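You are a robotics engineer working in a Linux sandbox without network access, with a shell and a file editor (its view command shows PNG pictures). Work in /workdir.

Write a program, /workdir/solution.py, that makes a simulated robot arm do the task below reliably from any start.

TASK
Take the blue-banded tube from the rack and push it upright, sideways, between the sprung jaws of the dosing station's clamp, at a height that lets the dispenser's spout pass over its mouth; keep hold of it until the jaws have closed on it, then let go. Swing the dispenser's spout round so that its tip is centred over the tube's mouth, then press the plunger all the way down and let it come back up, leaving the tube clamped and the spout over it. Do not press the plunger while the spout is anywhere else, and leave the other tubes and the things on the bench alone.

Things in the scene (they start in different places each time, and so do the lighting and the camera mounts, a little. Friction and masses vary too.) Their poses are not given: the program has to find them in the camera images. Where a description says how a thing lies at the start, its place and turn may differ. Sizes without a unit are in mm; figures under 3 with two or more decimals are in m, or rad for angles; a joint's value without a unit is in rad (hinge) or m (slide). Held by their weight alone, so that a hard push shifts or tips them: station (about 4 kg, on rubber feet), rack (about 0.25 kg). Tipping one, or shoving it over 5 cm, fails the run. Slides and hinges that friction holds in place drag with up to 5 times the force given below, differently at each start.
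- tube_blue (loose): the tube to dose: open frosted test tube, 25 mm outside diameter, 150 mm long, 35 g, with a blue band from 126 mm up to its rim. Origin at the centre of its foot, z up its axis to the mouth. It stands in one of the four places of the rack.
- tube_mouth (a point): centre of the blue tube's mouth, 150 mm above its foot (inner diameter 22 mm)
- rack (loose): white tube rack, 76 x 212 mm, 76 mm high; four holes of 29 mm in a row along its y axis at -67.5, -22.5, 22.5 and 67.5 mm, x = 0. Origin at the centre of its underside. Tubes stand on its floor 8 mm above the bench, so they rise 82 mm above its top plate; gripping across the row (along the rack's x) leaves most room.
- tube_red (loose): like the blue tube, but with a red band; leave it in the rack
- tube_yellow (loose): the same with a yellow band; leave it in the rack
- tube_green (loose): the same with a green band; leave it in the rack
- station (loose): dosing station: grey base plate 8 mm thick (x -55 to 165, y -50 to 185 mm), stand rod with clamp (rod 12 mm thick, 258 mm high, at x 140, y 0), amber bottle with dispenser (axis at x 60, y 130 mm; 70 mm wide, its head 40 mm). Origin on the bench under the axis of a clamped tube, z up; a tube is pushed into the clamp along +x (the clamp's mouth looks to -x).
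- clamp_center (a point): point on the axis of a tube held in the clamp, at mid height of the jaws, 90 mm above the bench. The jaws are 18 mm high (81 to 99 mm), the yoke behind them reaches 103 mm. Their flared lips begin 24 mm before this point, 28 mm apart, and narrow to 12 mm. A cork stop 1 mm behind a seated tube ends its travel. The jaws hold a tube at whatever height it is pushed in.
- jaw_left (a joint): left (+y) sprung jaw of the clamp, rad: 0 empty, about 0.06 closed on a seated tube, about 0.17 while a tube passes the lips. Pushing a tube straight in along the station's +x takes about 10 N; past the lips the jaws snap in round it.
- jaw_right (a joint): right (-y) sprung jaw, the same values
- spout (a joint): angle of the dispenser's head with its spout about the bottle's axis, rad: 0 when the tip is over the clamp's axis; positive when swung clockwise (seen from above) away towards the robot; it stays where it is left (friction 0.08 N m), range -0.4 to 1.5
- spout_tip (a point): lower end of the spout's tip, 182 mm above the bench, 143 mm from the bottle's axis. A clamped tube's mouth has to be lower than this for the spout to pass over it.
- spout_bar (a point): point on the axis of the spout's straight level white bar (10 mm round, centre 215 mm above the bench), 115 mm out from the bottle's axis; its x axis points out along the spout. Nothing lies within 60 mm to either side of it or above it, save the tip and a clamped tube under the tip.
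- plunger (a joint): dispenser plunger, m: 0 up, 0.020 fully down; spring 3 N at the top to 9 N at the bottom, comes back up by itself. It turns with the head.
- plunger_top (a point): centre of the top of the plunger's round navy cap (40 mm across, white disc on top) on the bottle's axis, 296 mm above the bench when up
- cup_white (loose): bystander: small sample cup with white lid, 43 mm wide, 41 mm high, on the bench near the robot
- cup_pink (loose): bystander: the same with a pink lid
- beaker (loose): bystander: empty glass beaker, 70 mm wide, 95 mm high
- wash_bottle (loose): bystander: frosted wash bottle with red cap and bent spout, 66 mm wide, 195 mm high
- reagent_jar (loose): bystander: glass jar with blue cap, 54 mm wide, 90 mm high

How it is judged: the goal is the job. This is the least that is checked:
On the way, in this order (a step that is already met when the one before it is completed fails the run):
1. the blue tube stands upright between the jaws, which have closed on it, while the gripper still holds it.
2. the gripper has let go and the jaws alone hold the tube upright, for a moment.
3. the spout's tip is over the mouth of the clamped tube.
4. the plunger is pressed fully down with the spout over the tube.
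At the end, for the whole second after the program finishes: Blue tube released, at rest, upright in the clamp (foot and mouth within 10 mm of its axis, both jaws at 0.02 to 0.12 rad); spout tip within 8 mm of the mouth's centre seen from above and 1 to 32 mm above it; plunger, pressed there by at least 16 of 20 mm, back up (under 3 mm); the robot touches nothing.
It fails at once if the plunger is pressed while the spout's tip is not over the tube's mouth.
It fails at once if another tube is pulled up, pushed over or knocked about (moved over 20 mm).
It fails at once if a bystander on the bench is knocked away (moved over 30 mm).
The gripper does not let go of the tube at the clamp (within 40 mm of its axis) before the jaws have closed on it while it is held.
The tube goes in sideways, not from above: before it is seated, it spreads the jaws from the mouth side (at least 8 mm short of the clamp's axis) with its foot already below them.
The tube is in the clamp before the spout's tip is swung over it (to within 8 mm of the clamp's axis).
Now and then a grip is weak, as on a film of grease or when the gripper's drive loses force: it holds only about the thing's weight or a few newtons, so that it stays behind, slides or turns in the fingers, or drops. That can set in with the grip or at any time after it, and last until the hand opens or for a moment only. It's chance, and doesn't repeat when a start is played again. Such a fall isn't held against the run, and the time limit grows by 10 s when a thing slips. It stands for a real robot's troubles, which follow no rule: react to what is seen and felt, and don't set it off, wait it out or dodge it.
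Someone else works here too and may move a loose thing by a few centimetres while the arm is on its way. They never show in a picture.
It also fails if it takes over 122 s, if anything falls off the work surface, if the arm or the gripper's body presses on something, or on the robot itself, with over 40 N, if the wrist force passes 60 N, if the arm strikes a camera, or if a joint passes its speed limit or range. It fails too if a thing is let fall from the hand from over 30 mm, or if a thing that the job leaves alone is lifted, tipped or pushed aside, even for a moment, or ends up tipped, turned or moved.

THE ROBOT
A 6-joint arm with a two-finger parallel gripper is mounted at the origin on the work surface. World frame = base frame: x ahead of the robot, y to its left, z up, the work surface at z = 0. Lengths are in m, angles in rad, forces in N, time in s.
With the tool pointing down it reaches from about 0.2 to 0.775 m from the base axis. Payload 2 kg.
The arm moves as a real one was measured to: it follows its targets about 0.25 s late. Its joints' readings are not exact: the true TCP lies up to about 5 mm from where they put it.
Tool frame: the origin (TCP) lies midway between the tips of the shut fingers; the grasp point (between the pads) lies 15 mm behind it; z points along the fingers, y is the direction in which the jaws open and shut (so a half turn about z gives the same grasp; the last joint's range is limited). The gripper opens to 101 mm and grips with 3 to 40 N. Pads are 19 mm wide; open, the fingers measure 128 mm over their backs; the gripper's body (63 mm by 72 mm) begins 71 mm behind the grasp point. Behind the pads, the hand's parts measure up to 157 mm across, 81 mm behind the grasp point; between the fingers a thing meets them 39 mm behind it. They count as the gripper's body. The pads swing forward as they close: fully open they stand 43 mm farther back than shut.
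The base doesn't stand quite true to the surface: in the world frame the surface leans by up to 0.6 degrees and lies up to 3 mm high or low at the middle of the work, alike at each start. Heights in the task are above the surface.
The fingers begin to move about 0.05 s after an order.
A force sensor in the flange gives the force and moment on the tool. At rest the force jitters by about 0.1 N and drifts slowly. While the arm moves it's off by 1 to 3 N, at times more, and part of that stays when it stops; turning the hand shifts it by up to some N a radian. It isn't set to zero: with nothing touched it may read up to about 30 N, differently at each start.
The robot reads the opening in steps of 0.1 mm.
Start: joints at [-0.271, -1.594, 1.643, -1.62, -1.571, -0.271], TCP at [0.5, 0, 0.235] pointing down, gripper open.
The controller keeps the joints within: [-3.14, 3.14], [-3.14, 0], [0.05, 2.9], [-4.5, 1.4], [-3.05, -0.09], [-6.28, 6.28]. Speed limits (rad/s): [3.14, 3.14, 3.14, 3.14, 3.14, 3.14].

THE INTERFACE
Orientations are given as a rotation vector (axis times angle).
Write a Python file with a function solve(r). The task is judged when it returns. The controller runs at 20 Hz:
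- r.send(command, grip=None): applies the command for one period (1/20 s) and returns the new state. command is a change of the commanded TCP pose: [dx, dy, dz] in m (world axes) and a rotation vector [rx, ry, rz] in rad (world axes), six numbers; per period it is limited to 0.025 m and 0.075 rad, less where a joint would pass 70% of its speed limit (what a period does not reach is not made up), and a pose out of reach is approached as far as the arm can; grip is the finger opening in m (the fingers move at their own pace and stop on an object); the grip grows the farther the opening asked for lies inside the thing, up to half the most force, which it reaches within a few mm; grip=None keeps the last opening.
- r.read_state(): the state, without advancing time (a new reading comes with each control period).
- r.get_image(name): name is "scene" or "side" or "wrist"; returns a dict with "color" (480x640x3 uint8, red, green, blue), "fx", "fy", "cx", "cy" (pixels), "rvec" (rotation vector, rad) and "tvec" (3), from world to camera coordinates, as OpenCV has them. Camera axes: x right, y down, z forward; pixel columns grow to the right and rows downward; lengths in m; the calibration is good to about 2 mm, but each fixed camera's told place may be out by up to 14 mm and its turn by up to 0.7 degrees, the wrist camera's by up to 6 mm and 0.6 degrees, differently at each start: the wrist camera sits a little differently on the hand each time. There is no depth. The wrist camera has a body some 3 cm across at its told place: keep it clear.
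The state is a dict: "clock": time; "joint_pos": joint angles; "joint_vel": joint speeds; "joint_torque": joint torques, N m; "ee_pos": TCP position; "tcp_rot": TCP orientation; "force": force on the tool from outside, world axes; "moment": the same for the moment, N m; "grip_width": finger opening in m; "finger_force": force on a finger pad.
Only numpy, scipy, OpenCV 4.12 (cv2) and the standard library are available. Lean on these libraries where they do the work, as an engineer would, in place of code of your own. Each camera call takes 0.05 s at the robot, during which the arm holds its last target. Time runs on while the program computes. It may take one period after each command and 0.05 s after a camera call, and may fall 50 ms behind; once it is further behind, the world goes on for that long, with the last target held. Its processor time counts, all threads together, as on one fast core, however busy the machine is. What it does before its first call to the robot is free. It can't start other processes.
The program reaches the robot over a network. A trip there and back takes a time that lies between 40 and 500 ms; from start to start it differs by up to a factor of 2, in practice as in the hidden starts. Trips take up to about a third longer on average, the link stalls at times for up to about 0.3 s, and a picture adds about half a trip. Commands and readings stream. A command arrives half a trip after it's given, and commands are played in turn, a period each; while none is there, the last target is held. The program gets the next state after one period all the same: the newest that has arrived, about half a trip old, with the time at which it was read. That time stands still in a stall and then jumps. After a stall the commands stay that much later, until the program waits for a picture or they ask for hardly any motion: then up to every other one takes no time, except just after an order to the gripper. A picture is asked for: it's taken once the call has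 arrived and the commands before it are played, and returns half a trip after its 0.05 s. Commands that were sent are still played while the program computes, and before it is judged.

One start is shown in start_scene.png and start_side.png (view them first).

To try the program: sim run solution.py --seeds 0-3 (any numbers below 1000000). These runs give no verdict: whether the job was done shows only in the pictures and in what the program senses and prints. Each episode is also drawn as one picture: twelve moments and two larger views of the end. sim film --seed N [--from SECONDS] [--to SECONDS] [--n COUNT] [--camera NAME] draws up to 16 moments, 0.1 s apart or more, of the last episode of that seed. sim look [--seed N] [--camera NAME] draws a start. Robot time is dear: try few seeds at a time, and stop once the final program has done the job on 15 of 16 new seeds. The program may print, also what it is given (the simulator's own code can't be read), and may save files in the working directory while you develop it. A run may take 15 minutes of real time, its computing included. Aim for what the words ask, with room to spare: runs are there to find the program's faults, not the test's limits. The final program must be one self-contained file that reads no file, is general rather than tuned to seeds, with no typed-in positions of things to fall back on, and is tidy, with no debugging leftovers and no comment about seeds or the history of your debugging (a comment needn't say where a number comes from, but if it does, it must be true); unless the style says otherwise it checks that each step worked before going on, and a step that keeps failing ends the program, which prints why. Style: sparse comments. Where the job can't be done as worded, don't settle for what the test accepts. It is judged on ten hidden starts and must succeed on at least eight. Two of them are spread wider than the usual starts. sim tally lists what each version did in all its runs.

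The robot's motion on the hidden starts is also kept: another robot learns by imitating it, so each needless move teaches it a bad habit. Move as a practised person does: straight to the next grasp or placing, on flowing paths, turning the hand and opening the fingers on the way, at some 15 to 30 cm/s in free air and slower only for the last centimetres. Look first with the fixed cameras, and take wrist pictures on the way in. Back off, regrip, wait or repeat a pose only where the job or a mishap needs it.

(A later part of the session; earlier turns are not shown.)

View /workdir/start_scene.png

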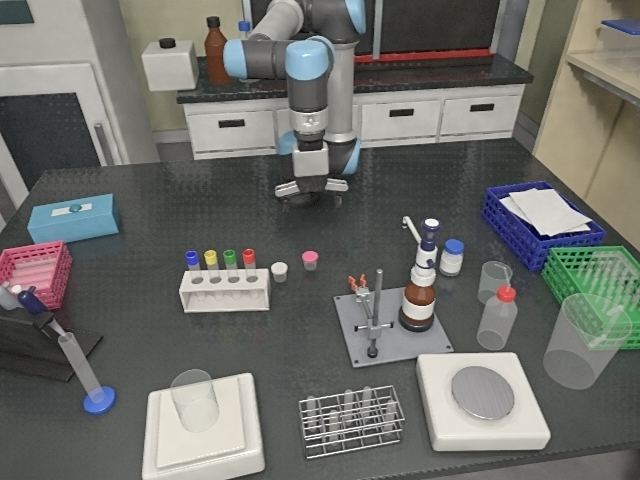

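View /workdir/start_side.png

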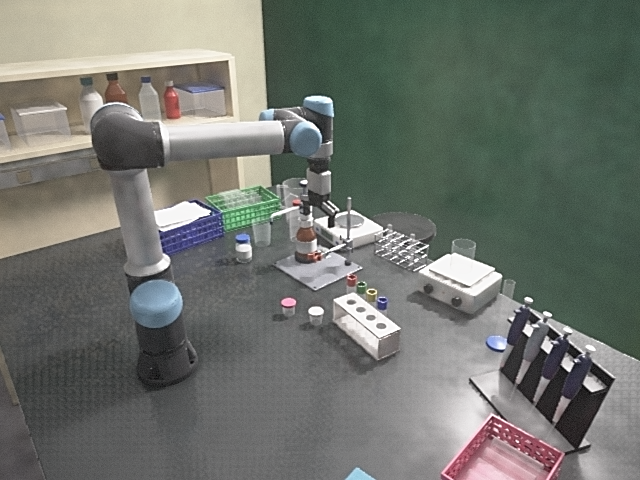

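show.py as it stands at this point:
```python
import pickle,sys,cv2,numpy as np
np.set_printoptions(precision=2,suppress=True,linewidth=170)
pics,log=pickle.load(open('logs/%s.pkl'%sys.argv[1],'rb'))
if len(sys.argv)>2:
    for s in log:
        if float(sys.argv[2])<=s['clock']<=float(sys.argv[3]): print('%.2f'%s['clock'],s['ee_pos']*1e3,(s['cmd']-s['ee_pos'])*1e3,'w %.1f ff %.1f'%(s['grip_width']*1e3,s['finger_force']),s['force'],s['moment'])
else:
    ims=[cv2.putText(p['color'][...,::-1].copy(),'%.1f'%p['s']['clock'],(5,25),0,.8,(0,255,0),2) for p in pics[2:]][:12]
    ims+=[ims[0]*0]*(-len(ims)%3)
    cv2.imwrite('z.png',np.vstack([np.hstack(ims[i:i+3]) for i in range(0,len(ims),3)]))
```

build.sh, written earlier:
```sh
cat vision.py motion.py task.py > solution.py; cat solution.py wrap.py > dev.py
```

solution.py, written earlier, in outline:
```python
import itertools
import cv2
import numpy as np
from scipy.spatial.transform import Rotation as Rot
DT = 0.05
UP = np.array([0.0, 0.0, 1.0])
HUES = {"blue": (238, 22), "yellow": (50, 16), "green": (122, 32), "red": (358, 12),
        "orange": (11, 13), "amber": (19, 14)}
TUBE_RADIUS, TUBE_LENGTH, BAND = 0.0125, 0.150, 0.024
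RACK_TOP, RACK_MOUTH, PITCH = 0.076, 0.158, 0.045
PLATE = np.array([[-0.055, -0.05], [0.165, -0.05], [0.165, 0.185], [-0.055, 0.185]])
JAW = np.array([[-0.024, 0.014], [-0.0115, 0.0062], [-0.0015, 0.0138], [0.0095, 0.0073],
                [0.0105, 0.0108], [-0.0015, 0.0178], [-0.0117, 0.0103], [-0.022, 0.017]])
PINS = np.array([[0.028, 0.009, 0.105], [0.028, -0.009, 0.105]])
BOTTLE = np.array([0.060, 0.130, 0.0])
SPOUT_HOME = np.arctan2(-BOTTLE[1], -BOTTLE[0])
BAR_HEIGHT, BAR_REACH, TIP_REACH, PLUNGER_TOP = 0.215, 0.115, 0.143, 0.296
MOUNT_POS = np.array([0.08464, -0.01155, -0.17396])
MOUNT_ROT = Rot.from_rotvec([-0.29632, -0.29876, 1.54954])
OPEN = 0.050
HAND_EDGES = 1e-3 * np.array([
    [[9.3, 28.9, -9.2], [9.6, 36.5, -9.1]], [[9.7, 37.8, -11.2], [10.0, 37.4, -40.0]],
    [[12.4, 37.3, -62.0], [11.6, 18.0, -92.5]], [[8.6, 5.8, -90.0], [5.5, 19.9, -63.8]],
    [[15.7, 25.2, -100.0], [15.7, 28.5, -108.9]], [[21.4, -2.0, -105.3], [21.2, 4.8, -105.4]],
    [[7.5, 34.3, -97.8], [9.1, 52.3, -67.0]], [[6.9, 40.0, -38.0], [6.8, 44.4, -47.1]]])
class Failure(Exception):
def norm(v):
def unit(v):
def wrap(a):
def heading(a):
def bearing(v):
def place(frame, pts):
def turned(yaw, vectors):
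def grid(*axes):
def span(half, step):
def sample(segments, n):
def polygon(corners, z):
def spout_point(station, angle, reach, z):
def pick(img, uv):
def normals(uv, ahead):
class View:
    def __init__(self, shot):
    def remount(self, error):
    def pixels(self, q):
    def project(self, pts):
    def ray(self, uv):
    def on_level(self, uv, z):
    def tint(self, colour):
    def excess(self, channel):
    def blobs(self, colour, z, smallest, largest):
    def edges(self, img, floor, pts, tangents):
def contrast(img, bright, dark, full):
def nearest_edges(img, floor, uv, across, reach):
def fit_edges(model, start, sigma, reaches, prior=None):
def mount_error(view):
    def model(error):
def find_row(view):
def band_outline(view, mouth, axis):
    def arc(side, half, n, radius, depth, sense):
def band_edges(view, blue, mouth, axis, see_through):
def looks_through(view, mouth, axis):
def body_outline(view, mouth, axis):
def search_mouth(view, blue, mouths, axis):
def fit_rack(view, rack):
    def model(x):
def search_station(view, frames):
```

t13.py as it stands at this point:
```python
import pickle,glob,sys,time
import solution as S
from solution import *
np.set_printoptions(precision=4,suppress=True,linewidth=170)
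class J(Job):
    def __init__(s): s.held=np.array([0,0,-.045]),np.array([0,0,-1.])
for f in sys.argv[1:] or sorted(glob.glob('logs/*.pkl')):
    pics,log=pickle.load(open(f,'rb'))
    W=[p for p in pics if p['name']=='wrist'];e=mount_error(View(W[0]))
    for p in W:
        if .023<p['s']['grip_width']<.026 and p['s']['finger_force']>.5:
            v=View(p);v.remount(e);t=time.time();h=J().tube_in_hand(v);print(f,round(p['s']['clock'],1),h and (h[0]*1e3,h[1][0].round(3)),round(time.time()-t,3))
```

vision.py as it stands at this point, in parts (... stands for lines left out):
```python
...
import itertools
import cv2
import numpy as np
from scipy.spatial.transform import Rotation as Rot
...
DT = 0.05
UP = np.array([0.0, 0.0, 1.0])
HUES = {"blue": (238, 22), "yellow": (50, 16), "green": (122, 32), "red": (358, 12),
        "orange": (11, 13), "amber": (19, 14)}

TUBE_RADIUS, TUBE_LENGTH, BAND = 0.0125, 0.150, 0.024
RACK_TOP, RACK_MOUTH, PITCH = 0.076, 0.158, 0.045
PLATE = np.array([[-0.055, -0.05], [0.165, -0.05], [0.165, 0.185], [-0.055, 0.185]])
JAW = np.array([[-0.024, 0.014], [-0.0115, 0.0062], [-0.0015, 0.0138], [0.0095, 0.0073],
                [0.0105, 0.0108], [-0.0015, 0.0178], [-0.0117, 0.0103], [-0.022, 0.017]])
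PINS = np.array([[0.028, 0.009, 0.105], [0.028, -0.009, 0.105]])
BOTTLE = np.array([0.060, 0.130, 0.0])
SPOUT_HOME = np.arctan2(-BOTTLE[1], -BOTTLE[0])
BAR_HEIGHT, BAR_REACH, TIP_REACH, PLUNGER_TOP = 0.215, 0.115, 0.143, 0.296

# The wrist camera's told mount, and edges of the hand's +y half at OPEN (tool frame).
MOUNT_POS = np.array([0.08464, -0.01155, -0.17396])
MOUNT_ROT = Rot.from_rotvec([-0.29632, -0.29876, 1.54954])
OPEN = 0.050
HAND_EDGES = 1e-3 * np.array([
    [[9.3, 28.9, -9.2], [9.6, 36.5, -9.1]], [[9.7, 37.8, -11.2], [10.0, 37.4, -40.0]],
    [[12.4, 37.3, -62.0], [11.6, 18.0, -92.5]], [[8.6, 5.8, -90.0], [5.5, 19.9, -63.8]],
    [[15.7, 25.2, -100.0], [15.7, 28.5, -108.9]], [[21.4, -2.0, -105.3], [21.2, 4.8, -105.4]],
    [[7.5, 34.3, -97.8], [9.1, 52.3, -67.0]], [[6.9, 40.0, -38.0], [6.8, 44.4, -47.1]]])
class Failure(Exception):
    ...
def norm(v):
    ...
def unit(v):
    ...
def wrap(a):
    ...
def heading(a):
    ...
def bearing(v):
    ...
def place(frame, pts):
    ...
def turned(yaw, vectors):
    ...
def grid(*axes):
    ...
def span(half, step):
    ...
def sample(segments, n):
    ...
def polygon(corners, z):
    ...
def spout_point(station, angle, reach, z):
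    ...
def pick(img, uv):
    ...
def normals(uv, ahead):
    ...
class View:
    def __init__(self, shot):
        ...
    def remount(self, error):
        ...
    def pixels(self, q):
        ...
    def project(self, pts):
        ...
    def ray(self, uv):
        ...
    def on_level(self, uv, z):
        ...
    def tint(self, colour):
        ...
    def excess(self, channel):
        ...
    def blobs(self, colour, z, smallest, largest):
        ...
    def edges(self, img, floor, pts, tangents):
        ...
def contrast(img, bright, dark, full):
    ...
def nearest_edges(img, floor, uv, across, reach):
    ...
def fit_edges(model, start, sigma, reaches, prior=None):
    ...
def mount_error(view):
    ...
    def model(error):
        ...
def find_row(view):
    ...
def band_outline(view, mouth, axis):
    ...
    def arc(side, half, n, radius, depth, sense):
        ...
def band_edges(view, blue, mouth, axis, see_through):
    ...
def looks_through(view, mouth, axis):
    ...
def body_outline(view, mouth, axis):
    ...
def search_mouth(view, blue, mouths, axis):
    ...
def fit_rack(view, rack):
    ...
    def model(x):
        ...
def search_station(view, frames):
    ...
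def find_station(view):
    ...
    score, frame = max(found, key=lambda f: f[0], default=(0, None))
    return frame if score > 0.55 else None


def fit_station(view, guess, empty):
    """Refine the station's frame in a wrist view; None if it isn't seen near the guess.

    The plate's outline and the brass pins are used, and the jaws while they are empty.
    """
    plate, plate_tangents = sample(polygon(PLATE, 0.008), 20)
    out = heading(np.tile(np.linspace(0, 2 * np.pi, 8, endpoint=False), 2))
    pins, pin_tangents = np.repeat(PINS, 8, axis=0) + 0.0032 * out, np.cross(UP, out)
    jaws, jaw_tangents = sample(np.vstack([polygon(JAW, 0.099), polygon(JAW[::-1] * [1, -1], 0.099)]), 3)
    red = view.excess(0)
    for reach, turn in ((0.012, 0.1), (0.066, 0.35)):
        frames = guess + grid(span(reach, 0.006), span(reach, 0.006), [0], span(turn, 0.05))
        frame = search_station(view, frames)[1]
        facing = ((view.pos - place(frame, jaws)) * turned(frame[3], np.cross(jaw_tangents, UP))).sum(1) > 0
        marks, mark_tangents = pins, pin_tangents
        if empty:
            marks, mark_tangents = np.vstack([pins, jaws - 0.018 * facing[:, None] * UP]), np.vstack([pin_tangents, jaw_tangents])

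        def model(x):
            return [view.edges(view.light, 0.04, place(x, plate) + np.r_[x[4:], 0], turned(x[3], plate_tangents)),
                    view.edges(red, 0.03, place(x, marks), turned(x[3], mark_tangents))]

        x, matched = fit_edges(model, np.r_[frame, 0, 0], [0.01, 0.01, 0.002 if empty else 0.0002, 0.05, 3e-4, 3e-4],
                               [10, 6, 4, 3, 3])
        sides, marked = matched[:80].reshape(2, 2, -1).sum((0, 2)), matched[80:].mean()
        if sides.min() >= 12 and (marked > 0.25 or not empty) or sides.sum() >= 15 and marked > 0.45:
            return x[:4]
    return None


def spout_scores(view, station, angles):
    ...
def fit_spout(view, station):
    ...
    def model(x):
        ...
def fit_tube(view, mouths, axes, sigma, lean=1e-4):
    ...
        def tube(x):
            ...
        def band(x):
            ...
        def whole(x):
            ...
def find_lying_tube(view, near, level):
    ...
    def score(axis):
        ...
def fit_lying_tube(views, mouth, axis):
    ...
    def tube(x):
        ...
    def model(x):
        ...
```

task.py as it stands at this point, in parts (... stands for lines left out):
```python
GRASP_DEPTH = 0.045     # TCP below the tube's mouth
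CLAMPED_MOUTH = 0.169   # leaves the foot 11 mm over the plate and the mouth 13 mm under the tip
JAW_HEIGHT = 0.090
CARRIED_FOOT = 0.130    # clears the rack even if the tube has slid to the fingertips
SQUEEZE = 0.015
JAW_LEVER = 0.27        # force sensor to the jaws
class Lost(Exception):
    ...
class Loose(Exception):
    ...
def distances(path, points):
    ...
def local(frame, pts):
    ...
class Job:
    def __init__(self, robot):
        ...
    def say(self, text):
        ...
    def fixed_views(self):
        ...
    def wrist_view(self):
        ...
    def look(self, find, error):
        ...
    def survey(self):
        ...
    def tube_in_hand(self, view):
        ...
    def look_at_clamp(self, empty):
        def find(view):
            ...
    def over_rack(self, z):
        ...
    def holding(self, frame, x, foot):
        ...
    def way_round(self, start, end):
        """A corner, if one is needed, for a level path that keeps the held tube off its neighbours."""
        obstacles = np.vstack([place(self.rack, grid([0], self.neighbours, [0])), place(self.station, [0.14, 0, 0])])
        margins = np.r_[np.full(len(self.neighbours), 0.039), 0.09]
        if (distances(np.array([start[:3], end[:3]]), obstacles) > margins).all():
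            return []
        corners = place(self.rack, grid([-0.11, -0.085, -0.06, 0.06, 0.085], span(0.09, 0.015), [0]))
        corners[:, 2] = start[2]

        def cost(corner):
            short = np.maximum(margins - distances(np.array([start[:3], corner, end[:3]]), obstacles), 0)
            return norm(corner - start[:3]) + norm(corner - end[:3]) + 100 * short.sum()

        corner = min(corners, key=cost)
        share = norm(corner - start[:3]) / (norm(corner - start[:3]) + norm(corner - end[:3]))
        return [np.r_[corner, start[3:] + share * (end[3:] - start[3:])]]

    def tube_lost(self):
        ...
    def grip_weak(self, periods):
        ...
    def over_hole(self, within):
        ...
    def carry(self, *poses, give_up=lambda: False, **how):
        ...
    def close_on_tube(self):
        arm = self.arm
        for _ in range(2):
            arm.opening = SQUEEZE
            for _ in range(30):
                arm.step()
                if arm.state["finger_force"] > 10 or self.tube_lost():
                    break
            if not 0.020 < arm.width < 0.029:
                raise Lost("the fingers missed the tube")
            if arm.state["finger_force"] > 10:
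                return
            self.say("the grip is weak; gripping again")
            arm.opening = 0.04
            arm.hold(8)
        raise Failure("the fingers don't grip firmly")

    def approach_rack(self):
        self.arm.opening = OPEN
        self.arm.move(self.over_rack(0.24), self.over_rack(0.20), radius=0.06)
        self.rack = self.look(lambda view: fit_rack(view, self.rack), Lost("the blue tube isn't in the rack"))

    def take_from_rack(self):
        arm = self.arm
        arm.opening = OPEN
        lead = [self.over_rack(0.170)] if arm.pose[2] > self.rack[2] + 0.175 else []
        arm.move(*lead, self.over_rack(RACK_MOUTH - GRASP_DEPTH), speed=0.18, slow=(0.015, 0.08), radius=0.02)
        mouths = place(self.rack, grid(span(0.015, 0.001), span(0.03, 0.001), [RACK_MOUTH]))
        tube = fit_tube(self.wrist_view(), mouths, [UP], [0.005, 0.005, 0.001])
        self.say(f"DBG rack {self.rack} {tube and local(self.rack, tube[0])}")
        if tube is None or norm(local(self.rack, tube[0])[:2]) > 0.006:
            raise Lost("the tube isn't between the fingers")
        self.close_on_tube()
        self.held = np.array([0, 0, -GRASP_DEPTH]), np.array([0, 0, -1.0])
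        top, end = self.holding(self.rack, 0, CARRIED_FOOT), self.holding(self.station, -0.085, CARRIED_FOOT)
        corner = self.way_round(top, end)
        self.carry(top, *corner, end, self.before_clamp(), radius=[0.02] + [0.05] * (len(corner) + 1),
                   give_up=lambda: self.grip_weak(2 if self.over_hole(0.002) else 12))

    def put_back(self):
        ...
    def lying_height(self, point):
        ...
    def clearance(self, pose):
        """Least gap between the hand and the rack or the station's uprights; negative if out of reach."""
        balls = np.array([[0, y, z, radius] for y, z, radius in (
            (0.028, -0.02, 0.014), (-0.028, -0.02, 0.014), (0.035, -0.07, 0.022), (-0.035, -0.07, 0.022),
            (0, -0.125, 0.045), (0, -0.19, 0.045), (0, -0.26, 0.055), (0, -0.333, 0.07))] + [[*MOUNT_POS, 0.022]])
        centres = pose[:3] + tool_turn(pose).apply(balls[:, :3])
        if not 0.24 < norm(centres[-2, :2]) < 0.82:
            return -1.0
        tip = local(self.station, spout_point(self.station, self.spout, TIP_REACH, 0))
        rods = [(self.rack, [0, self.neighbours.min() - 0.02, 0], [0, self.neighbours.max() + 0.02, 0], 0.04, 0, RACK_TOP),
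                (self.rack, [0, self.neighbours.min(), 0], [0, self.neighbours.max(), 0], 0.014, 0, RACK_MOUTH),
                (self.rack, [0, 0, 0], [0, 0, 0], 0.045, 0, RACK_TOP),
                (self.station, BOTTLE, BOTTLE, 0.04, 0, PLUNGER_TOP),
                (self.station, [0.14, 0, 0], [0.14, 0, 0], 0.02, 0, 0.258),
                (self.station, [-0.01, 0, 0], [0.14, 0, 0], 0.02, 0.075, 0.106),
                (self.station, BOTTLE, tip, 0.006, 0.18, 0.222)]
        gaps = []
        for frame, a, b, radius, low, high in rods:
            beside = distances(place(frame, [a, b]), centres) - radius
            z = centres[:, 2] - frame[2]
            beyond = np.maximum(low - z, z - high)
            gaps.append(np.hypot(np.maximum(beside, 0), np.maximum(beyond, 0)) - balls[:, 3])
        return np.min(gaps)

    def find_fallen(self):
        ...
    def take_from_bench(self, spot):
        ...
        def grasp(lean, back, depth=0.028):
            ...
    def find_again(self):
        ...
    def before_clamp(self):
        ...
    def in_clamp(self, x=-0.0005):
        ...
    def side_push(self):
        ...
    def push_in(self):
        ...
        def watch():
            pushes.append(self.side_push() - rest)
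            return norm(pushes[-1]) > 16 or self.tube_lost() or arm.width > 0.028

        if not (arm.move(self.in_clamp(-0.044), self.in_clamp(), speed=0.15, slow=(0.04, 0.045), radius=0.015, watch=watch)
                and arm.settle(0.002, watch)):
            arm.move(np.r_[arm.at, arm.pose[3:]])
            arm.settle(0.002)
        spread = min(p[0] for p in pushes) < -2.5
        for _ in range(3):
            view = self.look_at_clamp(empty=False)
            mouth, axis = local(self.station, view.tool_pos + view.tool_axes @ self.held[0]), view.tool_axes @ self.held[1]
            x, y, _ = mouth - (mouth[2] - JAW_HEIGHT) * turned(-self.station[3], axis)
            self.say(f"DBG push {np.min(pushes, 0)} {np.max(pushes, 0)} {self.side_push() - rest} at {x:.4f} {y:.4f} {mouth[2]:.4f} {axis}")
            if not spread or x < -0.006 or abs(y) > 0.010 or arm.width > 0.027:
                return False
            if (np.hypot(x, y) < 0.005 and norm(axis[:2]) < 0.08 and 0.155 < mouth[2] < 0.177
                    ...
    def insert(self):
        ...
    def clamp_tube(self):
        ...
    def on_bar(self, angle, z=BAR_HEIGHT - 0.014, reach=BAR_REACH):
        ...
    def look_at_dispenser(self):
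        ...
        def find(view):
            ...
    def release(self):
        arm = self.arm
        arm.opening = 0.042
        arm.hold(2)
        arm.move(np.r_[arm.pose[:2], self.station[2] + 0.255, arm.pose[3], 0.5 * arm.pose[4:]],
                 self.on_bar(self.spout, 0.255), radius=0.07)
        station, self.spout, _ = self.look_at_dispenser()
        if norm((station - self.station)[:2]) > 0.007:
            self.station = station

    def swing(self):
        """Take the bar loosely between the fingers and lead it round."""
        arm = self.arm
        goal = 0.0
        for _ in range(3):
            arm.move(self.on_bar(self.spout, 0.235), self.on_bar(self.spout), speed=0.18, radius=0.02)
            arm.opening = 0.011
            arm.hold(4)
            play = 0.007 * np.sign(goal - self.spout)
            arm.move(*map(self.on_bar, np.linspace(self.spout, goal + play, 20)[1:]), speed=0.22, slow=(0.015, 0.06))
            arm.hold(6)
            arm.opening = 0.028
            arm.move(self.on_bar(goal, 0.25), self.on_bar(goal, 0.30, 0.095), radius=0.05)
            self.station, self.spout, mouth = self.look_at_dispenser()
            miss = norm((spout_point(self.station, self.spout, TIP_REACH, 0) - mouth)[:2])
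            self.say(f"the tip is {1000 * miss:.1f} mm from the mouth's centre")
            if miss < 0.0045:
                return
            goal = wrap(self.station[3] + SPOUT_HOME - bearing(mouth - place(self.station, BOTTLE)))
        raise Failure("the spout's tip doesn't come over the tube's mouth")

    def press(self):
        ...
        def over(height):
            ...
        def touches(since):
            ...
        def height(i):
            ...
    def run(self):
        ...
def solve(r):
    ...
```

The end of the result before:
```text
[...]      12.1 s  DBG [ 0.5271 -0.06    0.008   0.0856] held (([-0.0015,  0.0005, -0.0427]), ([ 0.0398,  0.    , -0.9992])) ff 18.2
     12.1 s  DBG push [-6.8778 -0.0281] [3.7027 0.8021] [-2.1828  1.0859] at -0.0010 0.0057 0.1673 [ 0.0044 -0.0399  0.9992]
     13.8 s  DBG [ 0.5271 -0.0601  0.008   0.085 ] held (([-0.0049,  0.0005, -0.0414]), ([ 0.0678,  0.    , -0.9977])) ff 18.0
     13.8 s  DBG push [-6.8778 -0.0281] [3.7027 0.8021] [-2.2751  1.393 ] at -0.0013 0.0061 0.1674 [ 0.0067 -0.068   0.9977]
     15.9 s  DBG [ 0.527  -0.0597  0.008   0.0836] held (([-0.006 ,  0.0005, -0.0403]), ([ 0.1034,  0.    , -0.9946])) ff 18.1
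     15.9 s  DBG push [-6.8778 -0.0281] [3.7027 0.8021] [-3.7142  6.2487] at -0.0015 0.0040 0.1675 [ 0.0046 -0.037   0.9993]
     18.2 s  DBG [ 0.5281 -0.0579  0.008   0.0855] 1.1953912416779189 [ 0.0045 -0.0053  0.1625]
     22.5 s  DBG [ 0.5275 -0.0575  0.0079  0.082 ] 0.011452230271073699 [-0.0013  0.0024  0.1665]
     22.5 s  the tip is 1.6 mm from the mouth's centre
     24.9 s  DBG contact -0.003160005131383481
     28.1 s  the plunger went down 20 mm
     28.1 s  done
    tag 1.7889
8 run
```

```bash
cd /workdir; cat > t15.py <<'E'
import pickle,glob,sys,time
import solution as S
from solution import *
from scipy.optimize import least_squares
np.set_printoptions(precision=2,suppress=True,linewidth=170)
plate,pt=sample(polygon(PLATE,.008),20)
out=heading(np.tile(np.linspace(0,2*np.pi,8,endpoint=False),2));pins,pint=np.repeat(PINS,8,axis=0)+.0032*out,np.cross(UP,out)
jaws,jt=sample(np.vstack([polygon(JAW,.099),polygon(JAW[::-1]*[1,-1],.099)]),3)
O=[];ST=[]
for k,f in enumerate(sorted(glob.glob('logs/*.pkl'))):
    pics,log=pickle.load(open(f,'rb'))
    W=[View(p) for p in pics if p['name']=='wrist'];e=mount_error(W[0])
    for v in W:v.remount(e)
    st=find_station(View(pics[0]));st[2]=.007
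    for i,v in enumerate([W[2],W[3],W[-2],W[-1]]):
        st=fit_station(v,st,i==0);red=v.excess(0)
        sets=[(0,v.light,.04,plate,pt),(1,red,.03,pins,pint)]
        if i==0:
            fac=((v.pos-place(st,jaws))*turned(st[3],np.cross(jt,UP))).sum(1)>0;sets.append((2,red,.03,jaws-.018*fac[:,None]*UP,jt))
        for kind,img,fl,P,T in sets:
            _,_,uv,ah=v.edges(img,fl,place(st,P),turned(st[3],T));n=normals(uv,ah);off,w=S.nearest_edges(img,fl,uv,n,4);m=w>.5
            O.append((k,i,kind,v,P[m],T[m],(uv+off[:,None]*n)[m],n[m],np.nonzero(m)[0]))
    ST.append(st)
ST=np.array(ST);N=len(ST)
names='cx cy cz rx ry rz f k1 margin tiltx tilty pinx pinz jawx'.split()
def res(x,det=False):
    g=x[:14]*1e-3;R=[]
    for k,i,kind,v,P,T,uv,n,idx in O:
        p=x[14+7*k:21+7*k]*1e-3;st=ST[k]+p[:4]
        P=P+(kind==0)*g[8]*np.cross(T,UP)+(kind==1)*np.array([g[11],0,g[12]])+(kind==2)*np.array([g[13],0,0])
        W=st[:3]+Rot.from_rotvec([g[9],g[10],0]).apply(turned(st[3],P))
        q=(W-v.pos-v.tool_axes@g[:3])@(v.axes@Rot.from_rotvec(g[3:6]+p[4:]).as_matrix());q=q[:,:2]/q[:,2:]
        q=q*(1+g[6]+g[7]*(q**2).sum(1,keepdims=True));r=((q*v.f+v.c-uv)*n).sum(1);R.append(r)
    if det:return R
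    return np.r_[np.concatenate(R),x[:14]/sig,(x[14:].reshape(-1,7)[:,4:]/2).ravel()]
for sig in ([1e-3]*14,[3,3,3,5,5,5,1e-3,1e-3,1,6,6,1,1,1],[3,3,3,5,5,5,10,50,1,6,6,1,1,1],[1e-3]*6+[10,50,1,6,6,1,1,1]):
    sig=np.array(sig);r=least_squares(res,np.zeros(14+7*N),loss='cauchy',f_scale=.7,max_nfev=15,x_scale=np.r_[sig,np.ones(7*N)])
    print(round(r.cost),dict(zip(names,r.x[:14].round(2).tolist())),r.x[14:].reshape(-1,7).mean(0))
    R=res(r.x,1)
    for i in range(4): print('   view',i,[np.median(np.concatenate([a[o[8]//20==s] for a,o in zip(R,O) if o[1]==i and o[2]==0])).round(2).item() for s in range(4)])
E
time python3 t15.py
```

```text
662 {'cx': -0.0, 'cy': 0.0, 'cz': -0.0, 'rx': -0.0, 'ry': -0.0, 'rz': -0.0, 'f': -0.0, 'k1': -0.0, 'margin': 0.0, 'tiltx': -0.0, 'tilty': 0.0, 'pinx': 0.0, 'pinz': 0.0, 'jawx': 0.0} [ 0.64  0.59 -0.04  1.6  -2.95 -0.8  -2.42]
   view 0 [0.93, 0.45, -0.06, 0.27]
   view 1 [0.53, 1.71, -0.87, -0.44]
   view 2 [0.86, 0.16, 0.61, -0.22]
   view 3 [-0.26, -0.34, 0.19, -0.19]
462 {'cx': -4.69, 'cy': -0.57, 'cz': 0.1, 'rx': 7.32, 'ry': 0.6, 'rz': 6.63, 'f': -0.0, 'k1': 0.0, 'margin': 0.18, 'tiltx': -14.52, 'tilty': 2.1, 'pinx': 1.28, 'pinz': -0.11, 'jawx': 1.2} [-0.54  1.32 -1.05 -5.6   0.36  0.92 -1.86]
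   view 0 [-0.02, 0.34, 0.14, 0.36]
   view 1 [-0.66, 0.27, -0.2, 0.66]
   view 2 [0.07, -0.42, -0.01, -0.21]
   view 3 [-0.1, -0.12, -0.17, 0.17]
454 {'cx': -4.66, 'cy': 0.19, 'cz': -0.03, 'rx': 6.47, 'ry': -0.78, 'rz': 7.51, 'f': -6.87, 'k1': 7.73, 'margin': 0.53, 'tiltx': -12.32, 'tilty': 2.9, 'pinx': 1.1, 'pinz': 0.03, 'jawx': 1.06} [-0.74  1.25  0.05 -6.23  0.49  0.89 -1.93]
   view 0 [-0.32, 0.34, 0.09, 0.08]
   view 1 [-0.69, 0.19, -0.26, 0.49]
   view 2 [0.08, -0.28, 0.33, -0.11]
   view 3 [-0.02, -0.09, -0.06, 0.08]
510 {'cx': -0.0, 'cy': -0.0, 'cz': -0.0, 'rx': -0.0, 'ry': -0.0, 'rz': 0.0, 'f': -3.59, 'k1': 13.66, 'margin': 0.97, 'tiltx': -4.15, 'tilty': -1.03, 'pinx': 1.61, 'pinz': 0.08, 'jawx': 1.66} [ 0.03  0.56 -2.55 -0.35 -0.56  0.18 -0.57]
   view 0 [-0.61, 0.24, 0.15, 0.48]
   view 1 [-0.09, 1.2, -0.35, 0.26]
   view 2 [0.29, -0.28, 0.6, -0.01]
   view 3 [-0.21, -0.36, -0.13, -0.09]

real	0m25.401s
user	0m43.613s
sys	0m0.236s
```

```bash
cd /workdir; python3 show.py 1.7889;python3 show.py 1.7889 5.5 14 | awk 'NR%4==0' | cut -c1-140
```

View /workdir/z.png

```text
5.68 [ 608.14 -183.43  120.37] [-0.01  0.03 -0.76] w 50.0 ff 0.0 [ -0.36  13.69 -10.67] [ 0.02 -0.24 -0.32]
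5.88 [ 608.13 -183.42  119.75] [ 0.    0.02 -0.14] w 50.0 ff 0.0 [ -0.66  13.5  -10.75] [ 0.02 -0.25 -0.31]
6.06 [ 608.13 -183.41  119.64] [ 0.    0.01 -0.03] w 33.4 ff 0.0 [ -0.63  13.39 -10.95] [ 0.01 -0.25 -0.31]
6.29 [ 608.26 -183.49  119.8 ] [-0.13  0.09  7.34] w 24.2 ff 17.8 [-0.42 13.62 -9.63] [-0.01 -0.31 -0.31]
6.48 [ 608.24 -183.48  119.78] [-0.11  0.08 40.81] w 24.2 ff 17.8 [-0.25 13.92 -9.57] [ 0.   -0.33 -0.31]
6.69 [ 608.1  -183.4   120.05] [ 0.03  0.01 89.17] w 24.2 ff 17.7 [ -0.66  13.14 -11.63] [ 0.   -0.24 -0.3 ]
6.88 [ 608.02 -183.38  126.97] [ -7.16   5.44 112.46] w 24.2 ff 17.7 [ -1.57  13.66 -13.22] [-0.   -0.28 -0.29]
7.09 [ 608.46 -183.57  155.29] [-38.52  28.86  86.32] w 24.2 ff 17.7 [ -0.49  14.09 -12.8 ] [ 0.01 -0.26 -0.34]
7.26 [ 608.96 -183.87  190.14] [-74.42  55.75  51.47] w 24.2 ff 17.7 [ -1.48  13.74 -12.36] [-0.02 -0.31 -0.32]
7.47 [ 602.19 -178.84  226.59] [-103.06   77.3    15.03] w 24.2 ff 17.7 [ -0.17  13.27 -11.08] [-0.05 -0.38 -0.32]
7.69 [ 575.93 -159.08  239.06] [-110.06   83.19   -2.02] w 24.2 ff 17.7 [ -1.3   12.19 -12.28] [ 0.   -0.33 -0.31]
7.89 [ 543.11 -134.26  241.84] [-90.31  72.15 -32.28] w 24.2 ff 17.9 [ -1.48  13.62 -11.59] [ 0.07 -0.31 -0.36]
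8.08 [ 509.67 -109.04  242.43] [-51.58  48.42 -70.65] w 24.2 ff 17.9 [ -0.37  13.47 -11.73] [ 0.09 -0.29 -0.38]
8.28 [477.42 -84.04 237.64] [-16.95  23.54 -79.03] w 24.2 ff 17.9 [ -3.26  14.13 -11.34] [ 0.18 -0.19 -0.38]
8.47 [460.98 -68.93 217.74] [ -0.51   8.44 -59.13] w 24.2 ff 17.9 [ -3.99  14.32 -10.86] [ 0.22 -0.18 -0.38]
8.67 [458.58 -62.75 185.43] [  1.89   2.25 -26.81] w 24.2 ff 17.9 [ -2.49  14.24 -11.45] [ 0.18 -0.28 -0.39]
9.53 [460.43 -60.53 158.59] [ 2.26 -0.15 -2.44] w 24.2 ff 17.9 [ -2.75  14.68 -11.82] [ 0.19 -0.27 -0.4 ]
9.74 [460.44 -60.5  158.58] [ 18.71  -1.4  -19.57] w 24.2 ff 17.9 [ -3.07  14.4  -11.83] [ 0.19 -0.27 -0.38]
9.94 [460.52 -60.51 158.51] [ 30.83  -1.22 -24.93] w 24.2 ff 17.9 [ -2.83  14.33 -11.66] [ 0.16 -0.27 -0.41]
10.12 [463.71 -60.8  155.17] [ 36.37  -0.33 -22.33] w 24.2 ff 17.9 [ -3.65  14.7  -11.26] [ 0.18 -0.2  -0.39]
10.33 [476.03 -61.64 143.36] [ 32.81   1.21 -10.51] w 24.2 ff 17.9 [ -3.48  14.56 -12.21] [ 0.17 -0.27 -0.4 ]
10.53 [487.97 -61.71 135.98] [29.64  1.98 -3.13] w 24.2 ff 17.9 [ -2.63  14.59 -12.01] [ 0.16 -0.3  -0.39]
10.72 [497.2  -61.3  133.64] [28.96  2.26 -0.79] w 24.2 ff 17.9 [ -3.45  14.18 -11.78] [ 0.17 -0.26 -0.4 ]
10.93 [505.75 -60.64 132.82] [21.32  1.68  0.03] w 24.2 ff 18.2 [ -6.8   14.91 -12.72] [ 0.15  1.01 -0.42]
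11.14 [515.33 -59.88 132.69] [11.74  0.92  0.16] w 24.2 ff 18.1 [ -5.25  14.27 -11.67] [ 0.22  0.44 -0.41]
11.33 [523.41 -59.26 133.01] [ 3.66  0.3  -0.16] w 24.2 ff 18.0 [ -0.38  15.46 -12.19] [ 0.37 -1.23 -0.38]
12.17 [526.58 -58.89 132.61] [ 0.48 -0.74  0.41] w 24.2 ff 18.2 [ -7.03  15.43 -11.36] [ 0.38  1.06 -0.41]
12.38 [526.6  -58.9  132.61] [ 0.42 -5.6   1.68] w 24.2 ff 18.2 [ -7.05  15.14 -11.12] [ 0.37  1.12 -0.4 ]
12.54 [526.6  -58.89 132.61] [ 0.42 -5.61  1.68] w 24.2 ff 18.2 [ -7.24  15.02 -11.1 ] [ 0.38  1.1  -0.4 ]
12.78 [526.62 -60.21 132.91] [ 0.4  -4.29  1.38] w 24.2 ff 18.1 [ -6.58  16.03 -12.86] [ 0.52  0.7  -0.43]
12.96 [526.69 -62.84 133.64] [ 0.33 -1.66  0.65] w 24.2 ff 18.0 [ -5.57  15.66 -12.82] [ 0.48  0.52 -0.41]
13.82 [526.71 -64.33 134.06] [ 0.32 -0.31  0.31] w 24.2 ff 18.0 [ -4.85  16.   -12.36] [ 0.5   0.35 -0.39]
```

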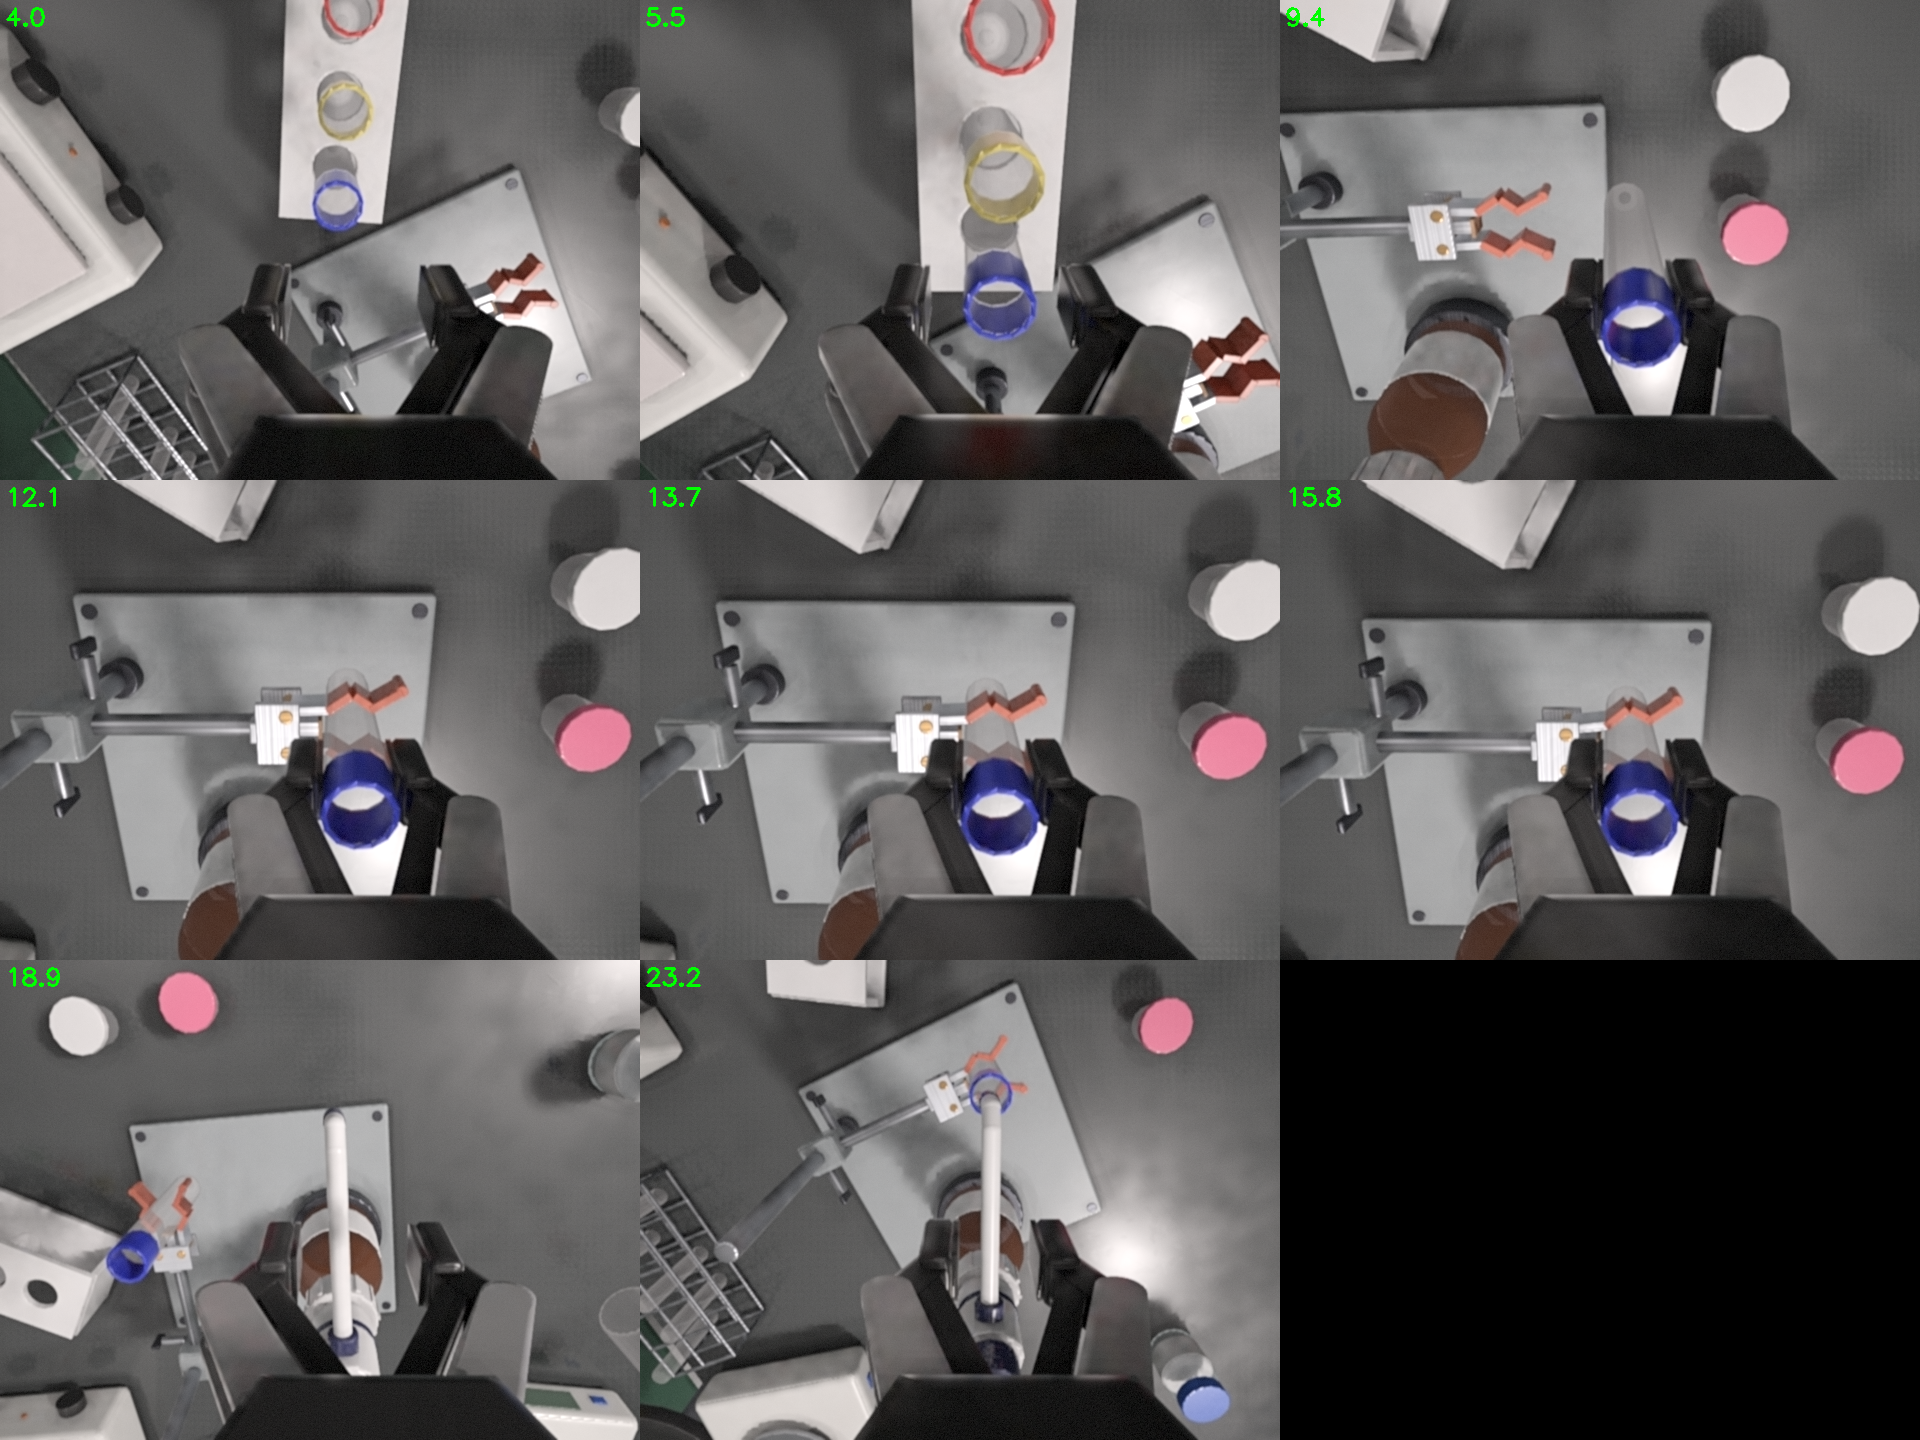

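```bash
cd /workdir; python3 - <<'E'
s=open('vision.py').read()
s=s.replace("0.05, 3e-4, 3e-4]","0.05, 0.0015, 0.0015]")
s=s.replace("[[0.028, 0.009, 0.105], [0.028, -0.009, 0.105]]","[[0.029, 0.009, 0.105], [0.029, -0.009, 0.105]]")
s=s.replace('''[[-0.024, 0.014], [-0.0115, 0.0062], [-0.0015, 0.0138], [0.0095, 0.0073],
                [0.0105, 0.0108], [-0.0015, 0.0178], [-0.0117, 0.0103], [-0.022, 0.017]]''','''[[-0.023, 0.014], [-0.0105, 0.0062], [-0.0005, 0.0138], [0.0105, 0.0073],
                [0.0115, 0.0108], [-0.0005, 0.0178], [-0.0107, 0.0103], [-0.021, 0.017]]''')
s=s.replace("The plate's outline and the brass pins are used, and the jaws while they are empty.","The plate's outline and the brass pins are used, and the jaws while they are empty. The plate\n    may lie a little aside of the clamp, as the bench leans.")
open('vision.py','w').write(s)
s=open('task.py').read()
s=s.replace("np.hypot(x, y) < 0.005 and","abs(x) < 0.004 and abs(y) < 0.007 and")
s=s.replace("self.station)[:2]) > 0.007","self.station)[:2]) > 0.010")
s=s.replace('''        self.arm.opening = OPEN
        self.arm.move(self.over_rack(0.24), self.over_rack(0.20), radius=0.06)
''','''        arm = self.arm
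        way = [self.over_rack(0.24)]
        if distances(np.array([arm.pose, way[0]])[:, :3], place(self.station, [ROD]))[0] < 0.10:
            high = self.over_rack(0.30)
            way = [np.r_[(0.8 * arm.pose + 0.2 * high)[:2], high[2], arm.pose[3:]], high]
        arm.opening = OPEN
        arm.move(*way, self.over_rack(0.20), radius=0.06 / len(way))
''').replace("place(self.station, [0.14, 0, 0])","place(self.station, ROD)").replace("(self.station, [0.14, 0, 0], [0.14, 0, 0],","(self.station, ROD, ROD,").replace("[-0.01, 0, 0], [0.14, 0, 0]","[-0.01, 0, 0], ROD")
s=s.replace('''            miss = norm((spout_point(self.station, self.spout, TIP_REACH, 0) - mouth)[:2])
            self.say(f"the tip is {1000 * miss:.1f} mm from the mouth's centre")
            if miss < 0.0045:
                return
            goal = wrap(self.station[3] + SPOUT_HOME - bearing(mouth - place(self.station, BOTTLE)))
''','''            miss = norm((spout_point(self.station, self.spout, TIP_REACH, 0) - mouth)[:2])
            goal = wrap(self.station[3] + SPOUT_HOME - bearing(mouth - place(self.station, BOTTLE)))
            self.say(f"the tip is {1000 * miss:.1f} mm from the mouth's centre")
            if miss < 0.006 and abs(goal - self.spout) * TIP_REACH < 0.0035:
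                return
''')
open('task.py','w').write(s)
E
sed -i 's/^BOTTLE = .*/&\nROD = np.array([0.140, 0.0, 0.0])/' vision.py; sh build.sh
cat > t16.py <<'E'
import pickle,glob
from solution import *
np.set_printoptions(precision=1,suppress=True,linewidth=170)
for k,f in enumerate(sorted(glob.glob('logs/*.pkl'))):
    pics,log=pickle.load(open(f,'rb'))
    W=[View(p) for p in pics if p['name']=='wrist'];e=mount_error(W[0])
    for v in W:v.remount(e)
    st=find_station(View(pics[0]));st[2]=.007;o=[]
    for i,v in enumerate([W[2],W[3],W[-2],W[-1]]):
        st=fit_station(v,st,i==0);o.append(st)
    print(f,(o[0]*1e3),[local(o[0],s[:3])[:2]*1e3 for s in o[1:]])
E
python3 t16.py | sed s/array//g
cat > inject.py <<'E'


_MODE=open('/workdir/mode.txt').read().split()
_send=_Spy.send
def _faulty(s,c,grip=None):
    st=s.log[-1] if s.log else None
    if not hasattr(s,'n'): s.n=None;s.origin=None;s.over=False
    if st and s.origin is None and st['finger_force']>10: s.origin=st['ee_pos'].copy()
    if s.origin is not None and s.n is None and np.linalg.norm((st['ee_pos']-s.origin)[:2])>float(_MODE[1]): s.n=0
    if s.n is not None and not s.over:
        s.n+=1
        if _MODE[0]=='drop':
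            if s.n<5: grip=0.029
            else: s.over=True
        if _MODE[0]=='felt':
            if grip>0.03: s.over=True
            else:
                st=dict(_send(s,c,grip));st['finger_force']=2.0;return st
    return _send(s,c,grip)
_Spy.send=_faulty
E
echo 'cat dev.py inject.py > devf.py' >> build.sh; sh build.sh; echo drop 0.08 > mode.txt; sim run devf.py --seeds 30,31,35,36 | sed 's/array//g;s/peaks (.*limit)://'
```

```text
logs/1.7475.pkl [566.8  11.3   6.7 214. ] [([-0.2, -0.7]), ([-0. ,  0.7]), ([-0.1, -0. ])]
logs/1.7531.pkl [604.2  22.8   8.  286.2] [([ 0.2, -1. ]), ([0.6, 1.4]), ([ 0.5, -0. ])]
logs/1.7649.pkl [565.  -49.2   8.  -92.1] [([-0.2, -0.8]), ([-1.5,  0.5]), ([-0.1,  0.4])]
logs/1.7785.pkl [558.9  81.1   7.  180.7] [([-0. , -0.9]), ([-0.7,  0.6]), ([-0.2, -0.4])]
logs/1.7881.pkl [ 515.2  104.6    6.4 -179.8] [([ 0.1, -0.9]), ([-4. ,  1.6]), ([-0. , -0.1])]
logs/1.7889.pkl [526.6 -58.3   8.1  80.5] [([-0.3, -1.3]), ([1.7, 0.7]), ([0.7, 0.9])]
logs/1.7980.pkl [497.7 163.2   6.6 217. ] [([-0.1, -1.3]), ([-0.4,  2.2]), ([-0.3, -0.2])]
seed 30: stopped at 25.63 s: the force at the wrist passed 60 N (25.63 s, 0.33 s of it while the program computed)
   {'wrist_N': 61.2, 'joint_speed': 0.45}
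  printed:
      3.9 s  DBG rack [ 0.6585 -0.22    0.0067  0.2841] [-0.0014  0.0016  0.157 ]
      6.9 s  the tube left the fingers
      9.5 s  DBG lying (([ 0.3862, -0.0076,  0.0192]), ([-0.877 , -0.4805,  0.    ])) 0.01175 0.55
     13.8 s  DBG lying None
     13.8 s  the fallen tube has moved
     19.0 s  DBG lying (([ 0.3905, -0.0137,  0.0192]), ([-0.4068, -0.9135, -0.    ])) 0.012 0.8
     24.1 s  DBG lying (([ 0.3905, -0.0137,  0.014 ]), ([-0.4217, -0.9066,  0.0173]))
seed 31: ran (36.53 s, 0.83 s of it while the program computed)
   {'wrist_N': 6.52, 'joint_speed': 0.37}; upsets: ['station was moved 18 mm at 14.6 s']
  printed:
      5.3 s  DBG rack [ 0.4402 -0.4292  0.0082 -0.4618] [-0.0016  0.0004  0.1576]
      8.7 s  the tube left the fingers
     11.6 s  DBG lying (([ 0.5825, -0.1049,  0.0207]), ([ 0.7097,  0.7045, -0.    ])) 0.0028600374727673905 0.55
     15.5 s  DBG lying (([ 0.5815, -0.105 ,  0.0221]), ([0.7212, 0.6924, 0.0203]))
     23.9 s  DBG [0.6048 0.0206 0.0056 0.2759] held (([-0.0288,  0.0005, -0.0187]), ([-0.8179, -0.    , -0.5754])) ff 17.7
     26.5 s  DBG [0.6062 0.0168 0.0054 0.2887] held (([-0.0319,  0.0024, -0.0097]), ([-0.9163,  0.    , -0.4004])) ff 18.0
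     26.5 s  DBG push [-7.4057  0.    ] [1.6281 4.1492] [-1.6428  5.2192] at -0.0037 -0.0016 0.1665 [-0.0533  0.1918  0.98  ]
     29.1 s  DBG [0.6077 0.0101 0.0052 0.2708] held (([-0.0309,  0.0021, -0.0141]), ([-0.7914,  0.    , -0.6114])) ff 18.0
     29.1 s  DBG push [-7.4057  0.    ] [1.6281 4.1492] [-3.742  -2.0523] at -0.0030 0.0220 0.1699 [ 0.0703 -0.2322  0.9701]
     29.1 s  the tube isn't seated: the station has moved
     31.3 s  DBG [0.6046 0.0219 0.0051 0.2773] held (([-0.0338,  0.0025, -0.0108]), ([-0.7797,  0.    , -0.6261])) ff 18.3
     33.3 s  stopped: the wrist camera doesn't find the station
    tag 1.7531
seed 35: ran (48.35 s, 0.44 s of it while the program computed)
   {'wrist_N': 2.36, 'joint_speed': 0.44}; upsets: ['station was moved 22 mm at 2.0 s']
  printed:
      4.9 s  DBG rack [ 0.4113 -0.3104  0.0077 -0.1521] [-0.0012  0.001   0.1569]
      8.5 s  the tube left the fingers
     11.4 s  DBG lying (([0.5226, 0.0231, 0.0202]), ([-0.9592, -0.2827, -0.    ])) 0.012 0.8
     16.1 s  DBG lying None
     16.1 s  the fallen tube has moved
     21.7 s  DBG lying (([0.5209, 0.0241, 0.0202]), ([-0.9621, -0.2728, -0.    ])) 0.012 0.8
     26.2 s  DBG lying None
     26.2 s  the fallen tube has moved
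     31.7 s  DBG lying (([0.5213, 0.0237, 0.0202]), ([-0.9613, -0.2753, -0.    ])) 0.012 0.8
     36.2 s  DBG lying None
     36.2 s  the fallen tube has moved
     41.8 s  DBG lying (([0.5207, 0.0238, 0.0202]), ([-0.9613, -0.2757, -0.    ])) 0.012 0.8
     46.3 s  DBG lying None
     46.3 s  the fallen tube has moved
     46.3 s  stopped: after five tries, the fallen tube has moved
    tag 1.7785
seed 36: stopped at 29.15 s: the force at the wrist passed 60 N (29.15 s, 0.33 s of it while the program computed)
   {'wrist_N': 60.3, 'joint_speed': 0.44}
  printed:
      4.4 s  DBG rack [ 0.5924 -0.3629  0.0073  0.0898] [-0.0009  0.0009  0.1575]
      7.8 s  the tube left the fingers
     10.8 s  DBG lying (([ 0.4743, -0.02  ,  0.0198]), ([-0.9328, -0.3603, -0.    ])) 0.012 0.8
     15.3 s  DBG lying (([ 0.4743, -0.0222,  0.0193]), ([-0.9467, -0.3221, -0.004 ]))
     17.9 s  the fingers missed the tube
     22.9 s  DBG lying (([ 0.4657, -0.0219,  0.0198]), ([-0.934 , -0.3573,  0.    ])) 0.012 0.8
     27.3 s  DBG lying (([ 0.4668, -0.0254,  0.0171]), ([-0.9279, -0.3722, -0.0222]))
seed 30 drawn, picture: /workdir/pics/film_54_30.png
seed 31 drawn, picture: /workdir/pics/film_54_31.png
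seed 35 drawn, picture: /workdir/pics/film_54_35.png
seed 36 drawn, picture: /workdir/pics/film_54_36.png
4 run
```

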